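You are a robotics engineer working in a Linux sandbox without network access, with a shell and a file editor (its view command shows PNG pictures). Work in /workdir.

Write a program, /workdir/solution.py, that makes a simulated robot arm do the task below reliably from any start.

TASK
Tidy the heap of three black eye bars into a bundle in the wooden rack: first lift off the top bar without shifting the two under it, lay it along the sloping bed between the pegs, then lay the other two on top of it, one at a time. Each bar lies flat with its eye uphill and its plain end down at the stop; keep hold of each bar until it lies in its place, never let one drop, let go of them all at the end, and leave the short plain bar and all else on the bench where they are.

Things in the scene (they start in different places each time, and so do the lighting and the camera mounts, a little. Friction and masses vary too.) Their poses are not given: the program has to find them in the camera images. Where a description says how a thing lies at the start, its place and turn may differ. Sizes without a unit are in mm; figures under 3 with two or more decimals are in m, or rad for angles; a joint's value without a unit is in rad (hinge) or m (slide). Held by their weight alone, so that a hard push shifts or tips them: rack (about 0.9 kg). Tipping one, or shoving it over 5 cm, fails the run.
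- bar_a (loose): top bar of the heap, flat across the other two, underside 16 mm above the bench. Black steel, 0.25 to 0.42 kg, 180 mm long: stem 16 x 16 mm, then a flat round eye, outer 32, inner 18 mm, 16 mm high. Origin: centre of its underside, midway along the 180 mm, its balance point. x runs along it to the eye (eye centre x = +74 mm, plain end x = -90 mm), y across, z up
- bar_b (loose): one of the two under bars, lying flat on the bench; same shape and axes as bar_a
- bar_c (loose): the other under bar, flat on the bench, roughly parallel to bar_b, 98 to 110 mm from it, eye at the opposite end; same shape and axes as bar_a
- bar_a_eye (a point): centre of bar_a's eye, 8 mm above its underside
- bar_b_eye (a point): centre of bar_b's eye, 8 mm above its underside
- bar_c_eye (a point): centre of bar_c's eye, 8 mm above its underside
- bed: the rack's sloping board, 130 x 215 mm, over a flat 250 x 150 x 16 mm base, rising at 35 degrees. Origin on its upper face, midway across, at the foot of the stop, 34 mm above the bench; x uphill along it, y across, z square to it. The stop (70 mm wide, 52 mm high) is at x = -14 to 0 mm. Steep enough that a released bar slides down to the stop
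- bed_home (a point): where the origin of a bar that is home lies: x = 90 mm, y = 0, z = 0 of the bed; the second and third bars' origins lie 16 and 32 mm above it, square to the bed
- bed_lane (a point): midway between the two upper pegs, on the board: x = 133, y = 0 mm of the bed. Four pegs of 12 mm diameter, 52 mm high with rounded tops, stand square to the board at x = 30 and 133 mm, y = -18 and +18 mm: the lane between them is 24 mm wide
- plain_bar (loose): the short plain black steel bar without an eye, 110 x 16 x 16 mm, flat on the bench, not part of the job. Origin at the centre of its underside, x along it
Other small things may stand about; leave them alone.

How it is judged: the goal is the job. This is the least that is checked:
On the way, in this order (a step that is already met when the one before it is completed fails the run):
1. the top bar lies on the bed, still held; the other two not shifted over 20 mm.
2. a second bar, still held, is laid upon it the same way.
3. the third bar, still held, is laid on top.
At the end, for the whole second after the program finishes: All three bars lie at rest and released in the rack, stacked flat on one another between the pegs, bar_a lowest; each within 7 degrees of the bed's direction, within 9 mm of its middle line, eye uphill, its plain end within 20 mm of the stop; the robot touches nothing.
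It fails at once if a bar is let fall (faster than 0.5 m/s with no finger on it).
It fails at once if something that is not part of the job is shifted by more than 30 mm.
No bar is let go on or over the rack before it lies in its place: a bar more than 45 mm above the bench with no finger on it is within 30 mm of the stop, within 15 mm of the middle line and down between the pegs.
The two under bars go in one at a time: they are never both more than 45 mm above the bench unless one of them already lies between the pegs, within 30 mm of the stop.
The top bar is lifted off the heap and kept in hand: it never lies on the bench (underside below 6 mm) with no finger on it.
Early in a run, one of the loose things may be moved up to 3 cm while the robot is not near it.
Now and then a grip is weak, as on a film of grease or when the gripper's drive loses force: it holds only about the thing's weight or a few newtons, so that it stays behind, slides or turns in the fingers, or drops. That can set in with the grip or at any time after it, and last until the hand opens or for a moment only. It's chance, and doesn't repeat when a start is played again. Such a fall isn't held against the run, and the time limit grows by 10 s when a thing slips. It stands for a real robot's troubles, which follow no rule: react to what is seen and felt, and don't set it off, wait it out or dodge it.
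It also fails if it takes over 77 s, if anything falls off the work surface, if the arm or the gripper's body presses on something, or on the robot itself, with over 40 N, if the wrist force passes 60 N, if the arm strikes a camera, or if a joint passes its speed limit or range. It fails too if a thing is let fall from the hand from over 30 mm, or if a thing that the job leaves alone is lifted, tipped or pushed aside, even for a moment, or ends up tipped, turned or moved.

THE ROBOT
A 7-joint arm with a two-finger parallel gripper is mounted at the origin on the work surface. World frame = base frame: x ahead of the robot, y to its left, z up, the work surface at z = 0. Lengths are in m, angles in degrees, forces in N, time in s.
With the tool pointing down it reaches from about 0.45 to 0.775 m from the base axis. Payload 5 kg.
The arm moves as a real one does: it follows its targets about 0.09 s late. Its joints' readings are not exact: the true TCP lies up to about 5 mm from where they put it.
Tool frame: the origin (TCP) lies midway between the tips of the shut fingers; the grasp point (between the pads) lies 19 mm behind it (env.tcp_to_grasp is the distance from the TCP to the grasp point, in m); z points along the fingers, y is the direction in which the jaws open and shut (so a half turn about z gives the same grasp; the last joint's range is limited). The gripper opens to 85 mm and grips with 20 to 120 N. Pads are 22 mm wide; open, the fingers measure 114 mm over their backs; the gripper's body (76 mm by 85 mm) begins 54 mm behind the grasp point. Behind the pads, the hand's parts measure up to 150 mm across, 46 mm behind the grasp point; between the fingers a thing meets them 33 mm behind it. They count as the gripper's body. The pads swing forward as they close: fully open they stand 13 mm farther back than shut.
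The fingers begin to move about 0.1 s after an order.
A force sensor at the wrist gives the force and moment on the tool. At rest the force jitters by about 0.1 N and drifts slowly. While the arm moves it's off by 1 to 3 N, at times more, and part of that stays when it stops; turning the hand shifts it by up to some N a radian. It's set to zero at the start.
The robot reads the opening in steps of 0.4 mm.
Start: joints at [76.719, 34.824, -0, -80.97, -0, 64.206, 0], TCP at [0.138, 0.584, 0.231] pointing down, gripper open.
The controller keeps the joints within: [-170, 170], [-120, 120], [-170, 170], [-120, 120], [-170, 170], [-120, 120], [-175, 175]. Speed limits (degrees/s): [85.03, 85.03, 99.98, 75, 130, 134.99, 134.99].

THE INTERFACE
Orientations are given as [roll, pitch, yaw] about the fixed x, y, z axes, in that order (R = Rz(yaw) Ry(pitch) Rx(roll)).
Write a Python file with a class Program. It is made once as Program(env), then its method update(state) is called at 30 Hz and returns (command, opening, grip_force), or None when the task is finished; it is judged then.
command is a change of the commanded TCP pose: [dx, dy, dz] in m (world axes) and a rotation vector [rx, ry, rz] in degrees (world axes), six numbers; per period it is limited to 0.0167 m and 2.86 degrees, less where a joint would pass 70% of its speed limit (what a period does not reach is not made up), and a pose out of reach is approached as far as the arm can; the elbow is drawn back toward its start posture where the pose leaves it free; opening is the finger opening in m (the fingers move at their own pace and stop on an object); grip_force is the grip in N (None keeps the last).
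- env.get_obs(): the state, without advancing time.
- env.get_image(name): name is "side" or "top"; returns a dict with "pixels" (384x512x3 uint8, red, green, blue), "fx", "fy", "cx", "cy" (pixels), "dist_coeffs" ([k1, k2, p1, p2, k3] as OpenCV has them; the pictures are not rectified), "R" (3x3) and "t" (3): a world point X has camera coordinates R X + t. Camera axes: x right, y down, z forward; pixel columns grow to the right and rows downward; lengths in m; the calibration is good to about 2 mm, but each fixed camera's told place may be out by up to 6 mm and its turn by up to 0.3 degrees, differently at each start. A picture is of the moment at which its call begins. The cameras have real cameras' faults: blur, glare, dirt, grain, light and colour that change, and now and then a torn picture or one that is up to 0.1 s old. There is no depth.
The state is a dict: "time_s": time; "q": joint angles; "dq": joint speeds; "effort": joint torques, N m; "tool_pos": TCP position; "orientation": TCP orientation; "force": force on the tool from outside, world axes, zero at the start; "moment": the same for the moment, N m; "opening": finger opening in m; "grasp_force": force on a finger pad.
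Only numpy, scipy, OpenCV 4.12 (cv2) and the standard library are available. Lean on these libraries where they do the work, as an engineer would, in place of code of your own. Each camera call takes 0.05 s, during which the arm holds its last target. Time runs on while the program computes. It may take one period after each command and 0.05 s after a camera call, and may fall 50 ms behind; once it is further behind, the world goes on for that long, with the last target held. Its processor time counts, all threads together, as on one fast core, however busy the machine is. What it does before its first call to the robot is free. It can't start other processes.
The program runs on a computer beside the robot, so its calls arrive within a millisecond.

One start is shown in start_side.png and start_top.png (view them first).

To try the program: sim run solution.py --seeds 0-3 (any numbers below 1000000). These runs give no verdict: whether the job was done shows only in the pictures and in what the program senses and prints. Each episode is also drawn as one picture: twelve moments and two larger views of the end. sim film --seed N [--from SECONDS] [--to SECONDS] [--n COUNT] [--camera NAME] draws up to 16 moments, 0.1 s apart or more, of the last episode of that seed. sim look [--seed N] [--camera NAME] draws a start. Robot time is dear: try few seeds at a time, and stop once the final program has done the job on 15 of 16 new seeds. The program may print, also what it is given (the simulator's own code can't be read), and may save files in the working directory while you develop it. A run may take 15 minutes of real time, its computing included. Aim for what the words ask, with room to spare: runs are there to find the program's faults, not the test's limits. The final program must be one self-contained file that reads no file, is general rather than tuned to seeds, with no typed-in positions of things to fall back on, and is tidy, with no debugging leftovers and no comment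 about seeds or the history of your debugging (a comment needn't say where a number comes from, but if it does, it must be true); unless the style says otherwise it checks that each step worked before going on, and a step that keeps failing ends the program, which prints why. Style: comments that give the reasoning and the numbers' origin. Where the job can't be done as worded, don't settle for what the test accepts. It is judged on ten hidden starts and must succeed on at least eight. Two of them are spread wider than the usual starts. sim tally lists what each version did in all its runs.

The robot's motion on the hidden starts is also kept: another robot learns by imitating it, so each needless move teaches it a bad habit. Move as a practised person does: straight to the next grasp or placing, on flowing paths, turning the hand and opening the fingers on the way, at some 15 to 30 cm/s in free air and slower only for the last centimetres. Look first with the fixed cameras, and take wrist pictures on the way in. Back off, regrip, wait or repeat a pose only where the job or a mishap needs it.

View /workdir/start_side.png

View /workdir/start_top.png

```bash
cd /workdir; ls -la; sim --help; sim run --help; sim look --help; sim film --help; nproc; python3 -c "import cv2,scipy,numpy;print(cv2.__version__,scipy.__version__,numpy.__version__)"; pip list 2>/dev/null
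```

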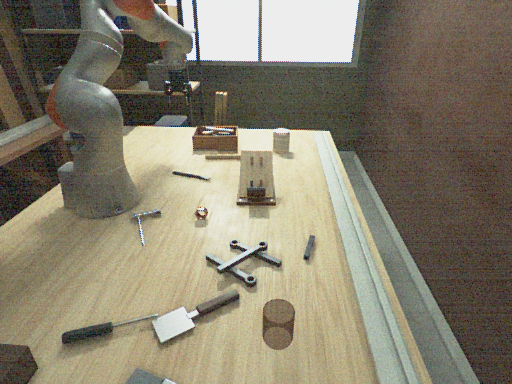

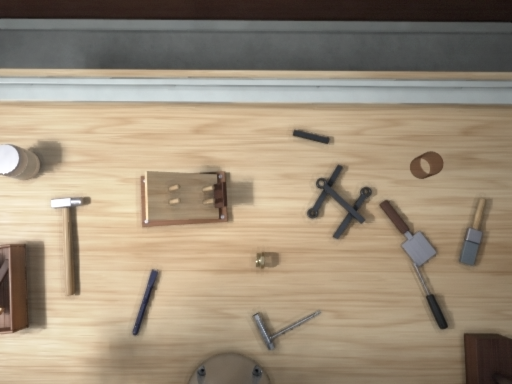

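```text
total 580
drwxr-xr-x  3 agent agent   4096 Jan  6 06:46 .
drwxr-xr-x 23 root  root    4096 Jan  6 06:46 ..
drwxr-xr-x  2 agent agent   4096 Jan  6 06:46 pics
-rw-r--r--  1 agent agent 372625 Jan  1  1970 start_side.png
-rw-r--r--  1 agent agent 206588 Jan  1  1970 start_top.png
usage: sim [-h] {run,look,film,tally} ...

positional arguments:
  {run,look,film,tally}

options:
  -h, --help            show this help message and exit
usage: sim run [-h] [--seeds SEEDS] [--film] program

positional arguments:
  program

options:
  -h, --help     show this help message and exit
  --seeds SEEDS
  --film
usage: sim look [-h] [--seed SEED] [--camera CAMERA]

options:
  -h, --help       show this help message and exit
  --seed SEED
  --camera CAMERA
usage: sim film [-h] [--seed SEED] [--from START] [--to STOP] [--n N]
                [--camera CAMERA]

options:
  -h, --help       show this help message and exit
  --seed SEED
  --from START
  --to STOP
  --n N
  --camera CAMERA
4
4.12.0 1.16.1 2.3.5
```

```bash
cd /workdir; mkdir -p data; cat > probe.py <<'E'
import pickle,os,time,numpy as np
class Program:
    def __init__(s,env):
        s.env=env
    def update(s,st):
        ims=[(n,s.env.get_image(n)) for k in range(3) for n in ('top','side')]
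        tag=int(abs(ims[0][1]['t'][0]*1e6+ims[1][1]['t'][1]*1e7))
        pickle.dump((st,ims),open(f'data/p_{tag}.pkl','wb'))
        print(tag,st,s.env.tcp_to_grasp,[a for a in dir(s.env) if a[0]!='_'])
        for n,i in ims[:2]:
            print(n,{k:v for k,v in i.items() if k!='pixels'}, -np.array(i['R']).T@i['t'])
        return None
E
time sim run probe.py --seeds 0-1; ls pics data; sim look --seed 2; sim tally
```

```text
seed 0: ran (1.6 s)
  peaks (forces smoothed over 0.04 s; joint_speed as a share of its limit): {'wrist_N': 0.03, 'joint_speed': 0.0}
  printed:
    244808 {'time_s': 0.0, 'q': array([ 7.67188393e+01,  3.48242693e+01,  4.04957622e-04, -8.09702939e+01,
           -5.97659058e-06,  6.42050318e+01,  3.98487315e-04]), 'dq': array([-0.19237055, -0.0686301 , -0.15933746,  0.01286998,  0.09788229,
            0.30484115,  0.02772393]), 'effort': array([-1.49522837e-02, -5.83090569e+01, -5.44247098e-01,  2.39601369e+01,
           -6.45385517e-01, -9.44843546e-03,  1.29731495e-02]), 'tool_pos': array([0.13783212, 0.58394571, 0.23132284]), 'orientation': array([-1.79999774e+02, -4.04990781e-04,  7.67187759e+01]), 'force': array([0., 0., 0.]), 'moment': array([-0.00228277, -0.00147658, -0.00343365]), 'grasp_force': 0.0, 'opening': 0.085409} 0.0187 ['IKError', 'get_image', 'get_obs', 'tcp_to_grasp']
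    top {'fx': 424.49600000000004, 'fy': 424.49600000000004, 'cx': 255.5, 'cy': 191.5, 'dist_coeffs': array([0., 0., 0., 0., 0.]), 'R': array([[ 1.10546415e-02, -9.99938843e-01, -3.24843717e-04],
           [-9.93716093e-01, -1.09496594e-02, -1.11393140e-01],
           [ 1.11382771e-01,  1.55421366e-03, -9.93776365e-01]]), 't': array([-0.08048555,  0.57906415,  1.18203818])} [ 0.44465642 -0.07597721  1.23915924]
    side {'fx': 330.00533333333334, 'fy': 330.00533333333334, 'cx': 255.5, 'cy': 191.5, 'dist_coeffs': array([-0.,  0.,  0.,  0.,  0.]), 'R': array([[ 0.99842142,  0.05478038, -0.01240084],
           [ 0.01594794, -0.48819649, -0.87258802],
           [-0.05385475,  0.8710128 , -0.48829946]]), 't': array([-0.56855026,  0.03252944,  1.2941951 ])} [ 0.63683253 -1.08023434  0.65328908]
seed 1: ran (1.6 s)
  peaks (forces smoothed over 0.04 s; joint_speed as a share of its limit): {'wrist_N': 0.03, 'joint_speed': 0.0}
  printed:
    260713 {'time_s': 0.0, 'q': array([ 7.67190929e+01,  3.48245017e+01,  5.13659137e-05, -8.09705463e+01,
            6.56468932e-05,  6.42057024e+01, -1.02663853e-04]), 'dq': array([-0.16447368,  0.00221796,  0.20463138,  0.17790649,  0.12182915,
            0.16003462,  0.08237898]), 'effort': array([-1.30554055e-02, -5.82949423e+01, -5.37461707e-01,  2.39769387e+01,
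           -6.32812433e-01, -4.02744975e-03,  1.27521532e-02]), 'tool_pos': array([0.1378312 , 0.58393965, 0.23131882]), 'orientation': array([-1.79999912e+02,  7.50389151e-04,  7.67192091e+01]), 'force': array([0., 0., 0.]), 'moment': array([ 0.00338836, -0.00775242,  0.00229363]), 'grasp_force': 0.0, 'opening': 0.085409} 0.0187 ['IKError', 'get_image', 'get_obs', 'tcp_to_grasp']
    top {'fx': 424.49600000000004, 'fy': 424.49600000000004, 'cx': 255.5, 'cy': 191.5, 'dist_coeffs': array([0., 0., 0., 0., 0.]), 'R': array([[ 0.01426031, -0.99956808,  0.02569607],
           [-0.99324509, -0.0171204 , -0.11476537],
           [ 0.11515573, -0.0238859 , -0.99306023]]), 't': array([-0.09298526,  0.58020381,  1.16012126])} [ 0.44401598 -0.05530124  1.22104695]
    side {'fx': 330.00533333333334, 'fy': 330.00533333333334, 'cx': 255.5, 'cy': 191.5, 'dist_coeffs': array([-0.,  0.,  0.,  0.,  0.]), 'R': array([[ 0.99605438,  0.08849034, -0.00671851],
           [ 0.03610365, -0.47321414, -0.88020731],
           [-0.08106914,  0.87649178, -0.47454183]]), 't': array([-0.55055464,  0.03536983,  1.31005881])} [ 0.65331072 -1.08279951  0.64911159]
2 run
data:
p_244808.pkl
p_260713.pkl

pics:
picture: /workdir/pics/look_1.png
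version 1, probe.py: 2 runs, on seeds 0-1; peak wrist force 0 N, highest fall 0 mm, largest shift of a thing to be left alone 0 mm
The program as it stands hasn't run.

real	0m10.327s
user	0m0.033s
sys	0m0.004s
```

```bash
cd /workdir; sim run probe.py --seeds 2-11 | grep -E "^seed|'time_s'" | cut -c1-30; cat > show.py <<'E'
import pickle,glob,cv2,numpy as np,os
fs=sorted(glob.glob('data/p_*.pkl'),key=os.path.getmtime)
for nm,k in(('top',0),('side',1)):
    L=[pickle.load(open(f,'rb'))[1][k][1]['pixels'][:,:,::-1] for f in fs]
    cv2.imwrite(f'pics/all_{nm}.png',np.vstack([np.hstack(L[i:i+3]) for i in range(0,12,3)]))
E
python3 show.py; ls -tr data
```

View /workdir/pics/all_top.png

View /workdir/pics/all_side.png

```text
seed 2: ran (1.6 s)
    355432 {'time_s': 0.0, 'q'
seed 3: ran (1.6 s)
    45313 {'time_s': 0.0, 'q':
seed 4: ran (1.6 s)
    245374 {'time_s': 0.0, 'q'
seed 5: ran (1.6 s)
    428193 {'time_s': 0.0, 'q'
seed 6: ran (1.6 s)
    220717 {'time_s': 0.0, 'q'
seed 7: ran (1.6 s)
    290325 {'time_s': 0.0, 'q'
seed 8: ran (1.6 s)
    90180 {'time_s': 0.0, 'q':
seed 9: ran (1.6 s)
    337961 {'time_s': 0.0, 'q'
seed 10: ran (1.6 s)
    36668 {'time_s': 0.0, 'q':
seed 11: ran (1.6 s)
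    396953 {'time_s': 0.0, 'q'
p_244808.pkl
p_260713.pkl
p_355432.pkl
p_245374.pkl
p_45313.pkl
p_428193.pkl
p_220717.pkl
p_90180.pkl
p_337961.pkl
p_290325.pkl
p_36668.pkl
p_396953.pkl
```

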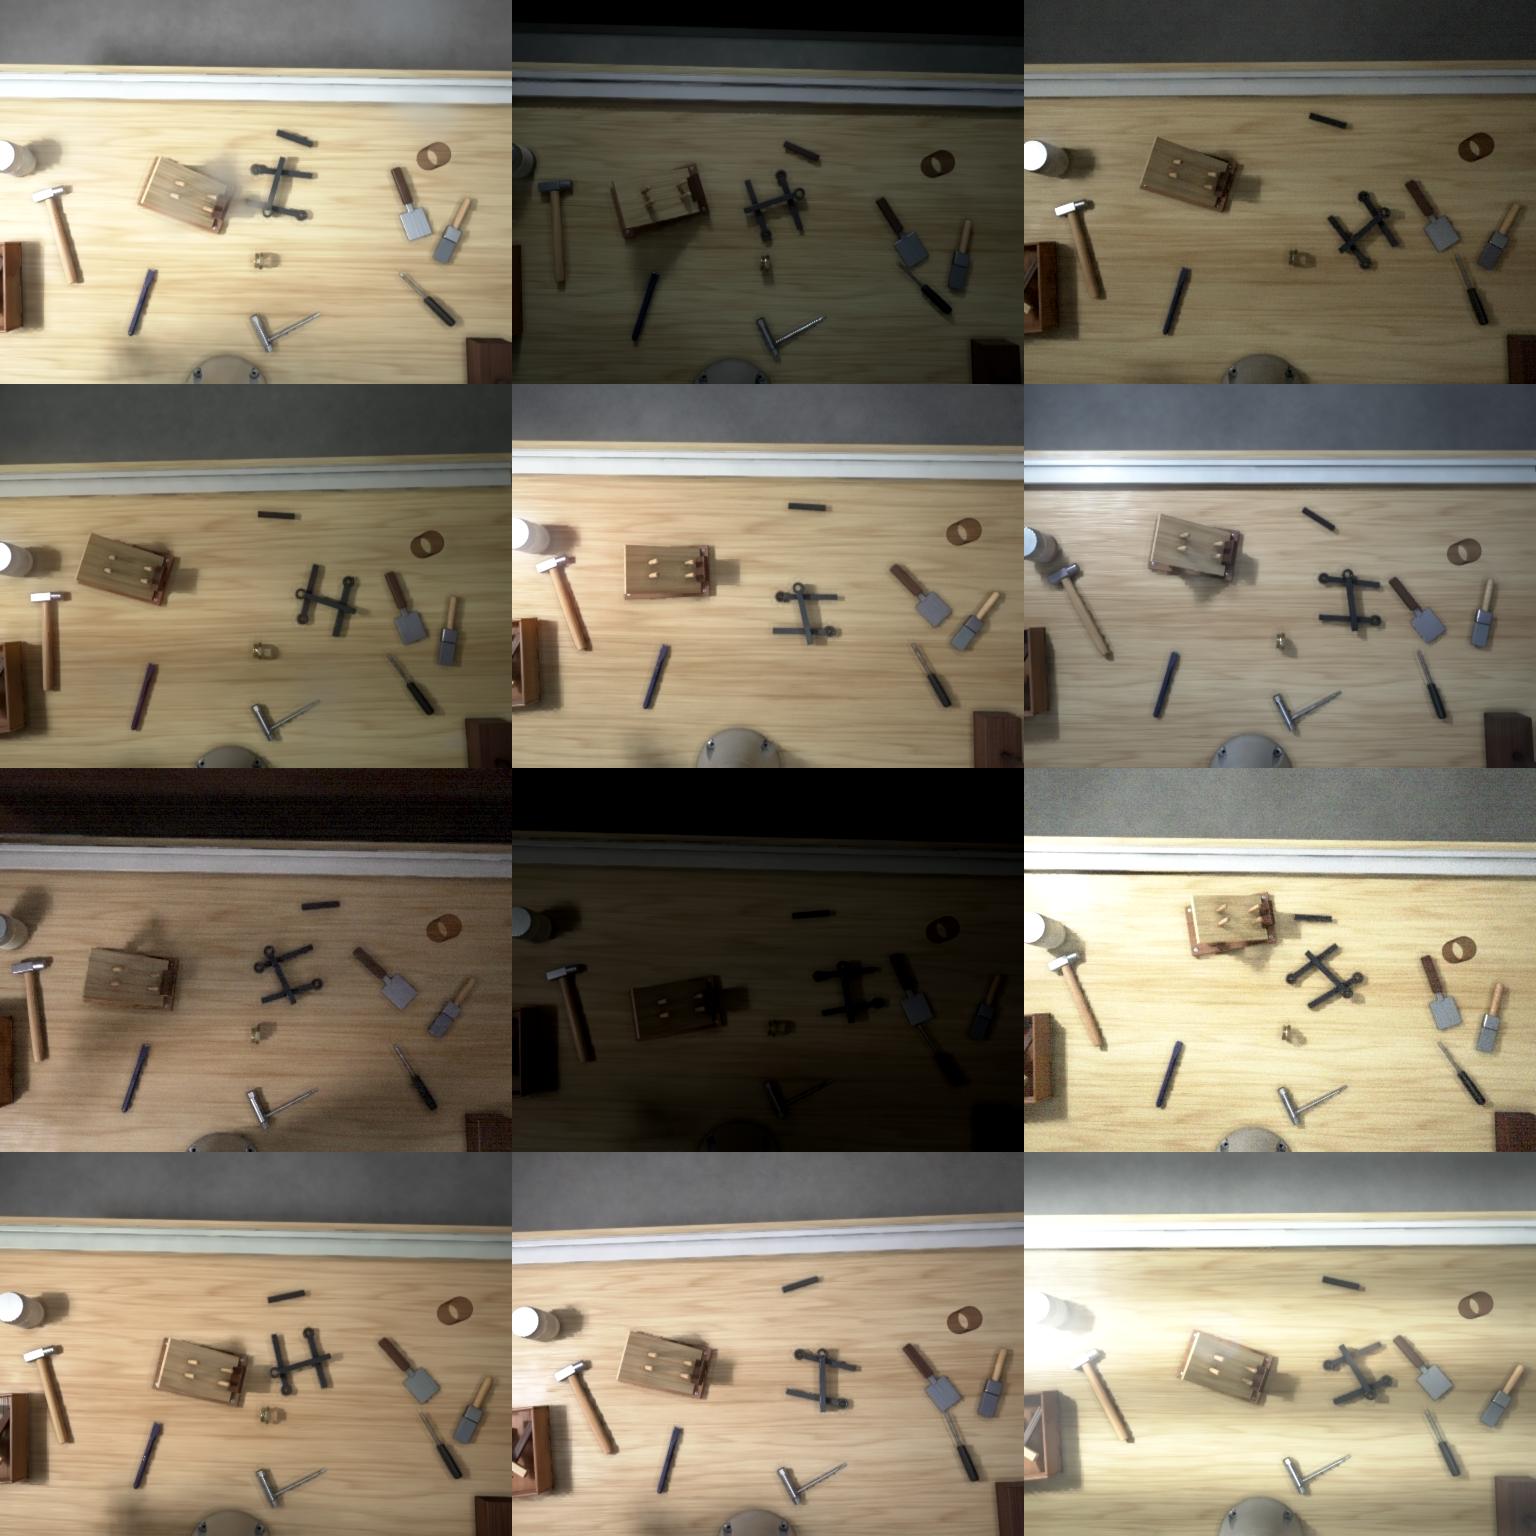

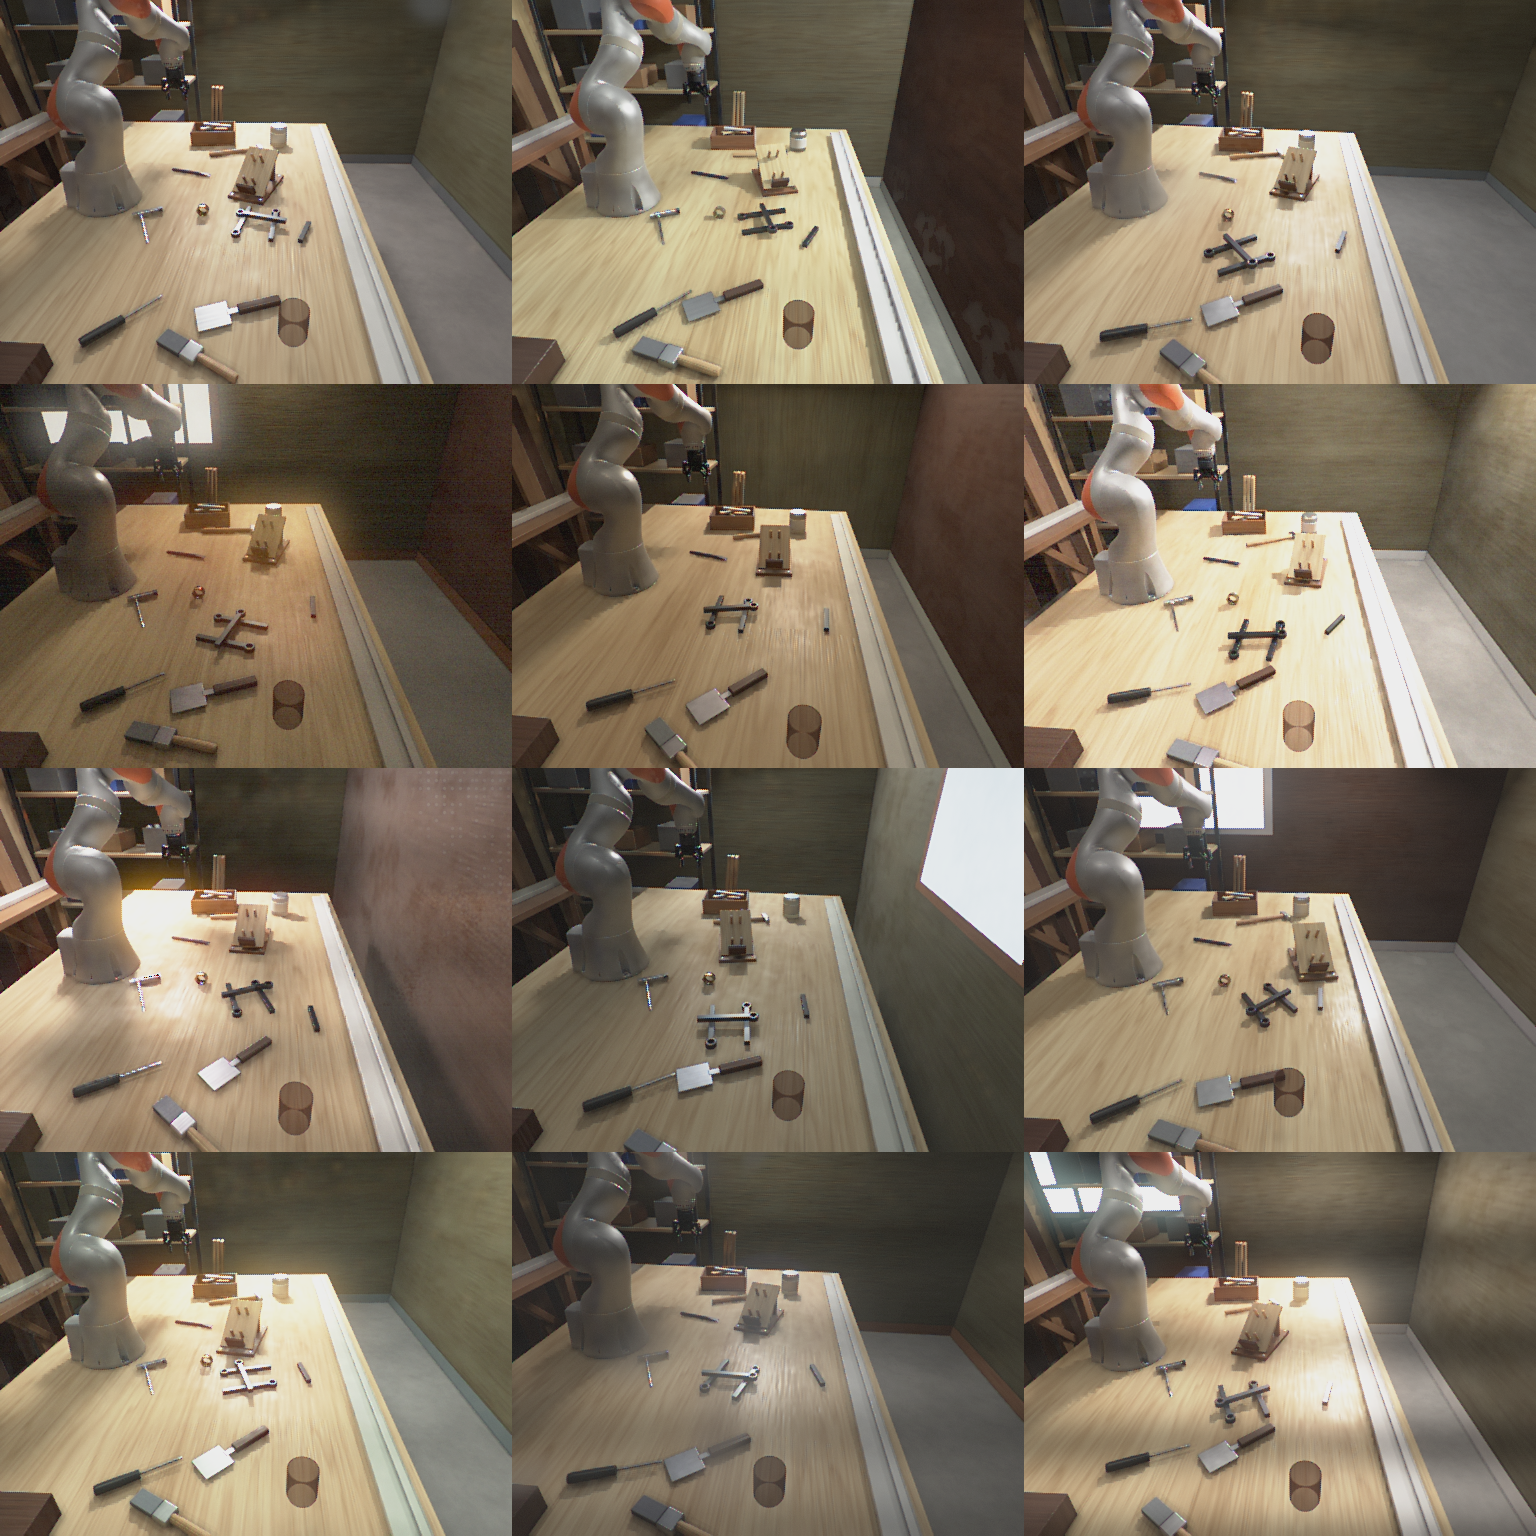

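```bash
cd /workdir; cat > util.py <<'E'
import pickle,glob,cv2,numpy as np,os
fs=sorted(glob.glob('data/p_*.pkl'),key=os.path.getmtime)
def load(i):
    st,ims=pickle.load(open(fs[i],'rb'))
    return [m for n,m in ims if n=='top'],[m for n,m in ims if n=='side']
def crop(im,c,h,s):
    x,y=int(c[0]),int(c[1]); a=im[y-h:y+h,x-h:x+h].astype(np.float32)
    a=a/np.percentile(a,98); a=np.clip(a,0,1)**0.7*255
    return cv2.resize(a,None,fx=s,fy=s,interpolation=cv2.INTER_CUBIC).clip(0,255).astype(np.uint8)[:,:,::-1]
E
cat > z.py <<'E'
from util import *
rt={0:(187,195),1:(150,202),2:(168,175),4:(156,188),7:(165,240),8:(210,157)}
rs={0:(257,175),1:(262,170),2:(272,175),4:(262,167),7:(225,167),8:(288,183)}
for nm,d,k,h,s in(('rt',rt,0,60,4.2),('rs',rs,1,40,6.3)):
    L=[crop(np.mean([m['pixels'] for m in load(i)[k]],0),c,h,s) for i,c in d.items()]
    cv2.imwrite(f'pics/{nm}.png',np.vstack([np.hstack(L[:3]),np.hstack(L[3:])]))
ht={0:(282,190),1:(263,205),2:(340,230),4:(295,230),7:(337,222),11:(335,222)}
L=[crop(load(i)[0][0]['pixels'],c,50,5) for i,c in ht.items()]
cv2.imwrite(f'pics/ht.png',np.vstack([np.hstack(L[:3]),np.hstack(L[3:])]))
for i in range(12):
    t,s=load(i); print(i,[m['pixels'].mean().round(1) for m in t+s],t[0]['dist_coeffs'],s[0]['dist_coeffs'],t[0]['fx'],np.array_equal(t[0]['t'],t[1]['t']))
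E
python3 z.py
```

View /workdir/pics/rt.png

View /workdir/pics/rs.png

View /workdir/pics/ht.png

```text
0 [np.float64(172.5), np.float64(125.8), np.float64(143.9), np.float64(110.6), np.float64(110.6), np.float64(111.1)] [0. 0. 0. 0. 0.] [-0.  0.  0.  0.  0.] 424.49600000000004 True
1 [np.float64(49.9), np.float64(61.4), np.float64(52.8), np.float64(113.2), np.float64(111.8), np.float64(110.8)] [0. 0. 0. 0. 0.] [-0.  0.  0.  0.  0.] 424.49600000000004 True
2 [np.float64(84.4), np.float64(77.1), np.float64(57.6), np.float64(114.1), np.float64(108.1), np.float64(107.8)] [0. 0. 0. 0. 0.] [-0.  0.  0.  0.  0.] 424.49600000000004 True
3 [np.float64(101.1), np.float64(113.1), np.float64(102.2), np.float64(81.8), np.float64(84.6), np.float64(80.6)] [0. 0. 0. 0. 0.] [-0.  0.  0.  0.  0.] 424.49600000000004 True
4 [np.float64(137.8), np.float64(138.5), np.float64(162.8), np.float64(86.8), np.float64(86.8), np.float64(86.8)] [0. 0. 0. 0. 0.] [-0.  0.  0.  0.  0.] 424.49600000000004 True
5 [np.float64(124.6), np.float64(110.6), np.float64(123.4), np.float64(151.7), np.float64(149.7), np.float64(148.4)] [0. 0. 0. 0. 0.] [-0.  0.  0.  0.  0.] 424.49600000000004 True
6 [np.float64(83.9), np.float64(83.0), np.float64(83.4), np.float64(117.0), np.float64(117.9), np.float64(115.9)] [0. 0. 0. 0. 0.] [-0.  0.  0.  0.  0.] 424.49600000000004 True
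7 [np.float64(15.2), np.float64(13.0), np.float64(15.1), np.float64(97.6), np.float64(96.3), np.float64(94.7)] [0. 0. 0. 0. 0.] [-0.  0.  0.  0.  0.] 424.49600000000004 True
8 [np.float64(179.7), np.float64(201.9), np.float64(186.7), np.float64(110.5), np.float64(111.5), np.float64(108.2)] [0. 0. 0. 0. 0.] [-0.  0.  0.  0.  0.] 424.49600000000004 True
9 [np.float64(130.2), np.float64(130.1), np.float64(146.0), np.float64(129.3), np.float64(131.9), np.float64(129.6)] [0. 0. 0. 0. 0.] [-0.  0.  0.  0.  0.] 424.49600000000004 True
10 [np.float64(148.9), np.float64(175.9), np.float64(148.9), np.float64(88.6), np.float64(88.7), np.float64(87.9)] [0. 0. 0. 0. 0.] [-0.  0.  0.  0.  0.] 424.49600000000004 True
11 [np.float64(175.9), np.float64(196.3), np.float64(213.2), np.float64(123.0), np.float64(116.9), np.float64(118.3)] [0. 0. 0. 0. 0.] [-0.  0.  0.  0.  0.] 424.49600000000004 True
```

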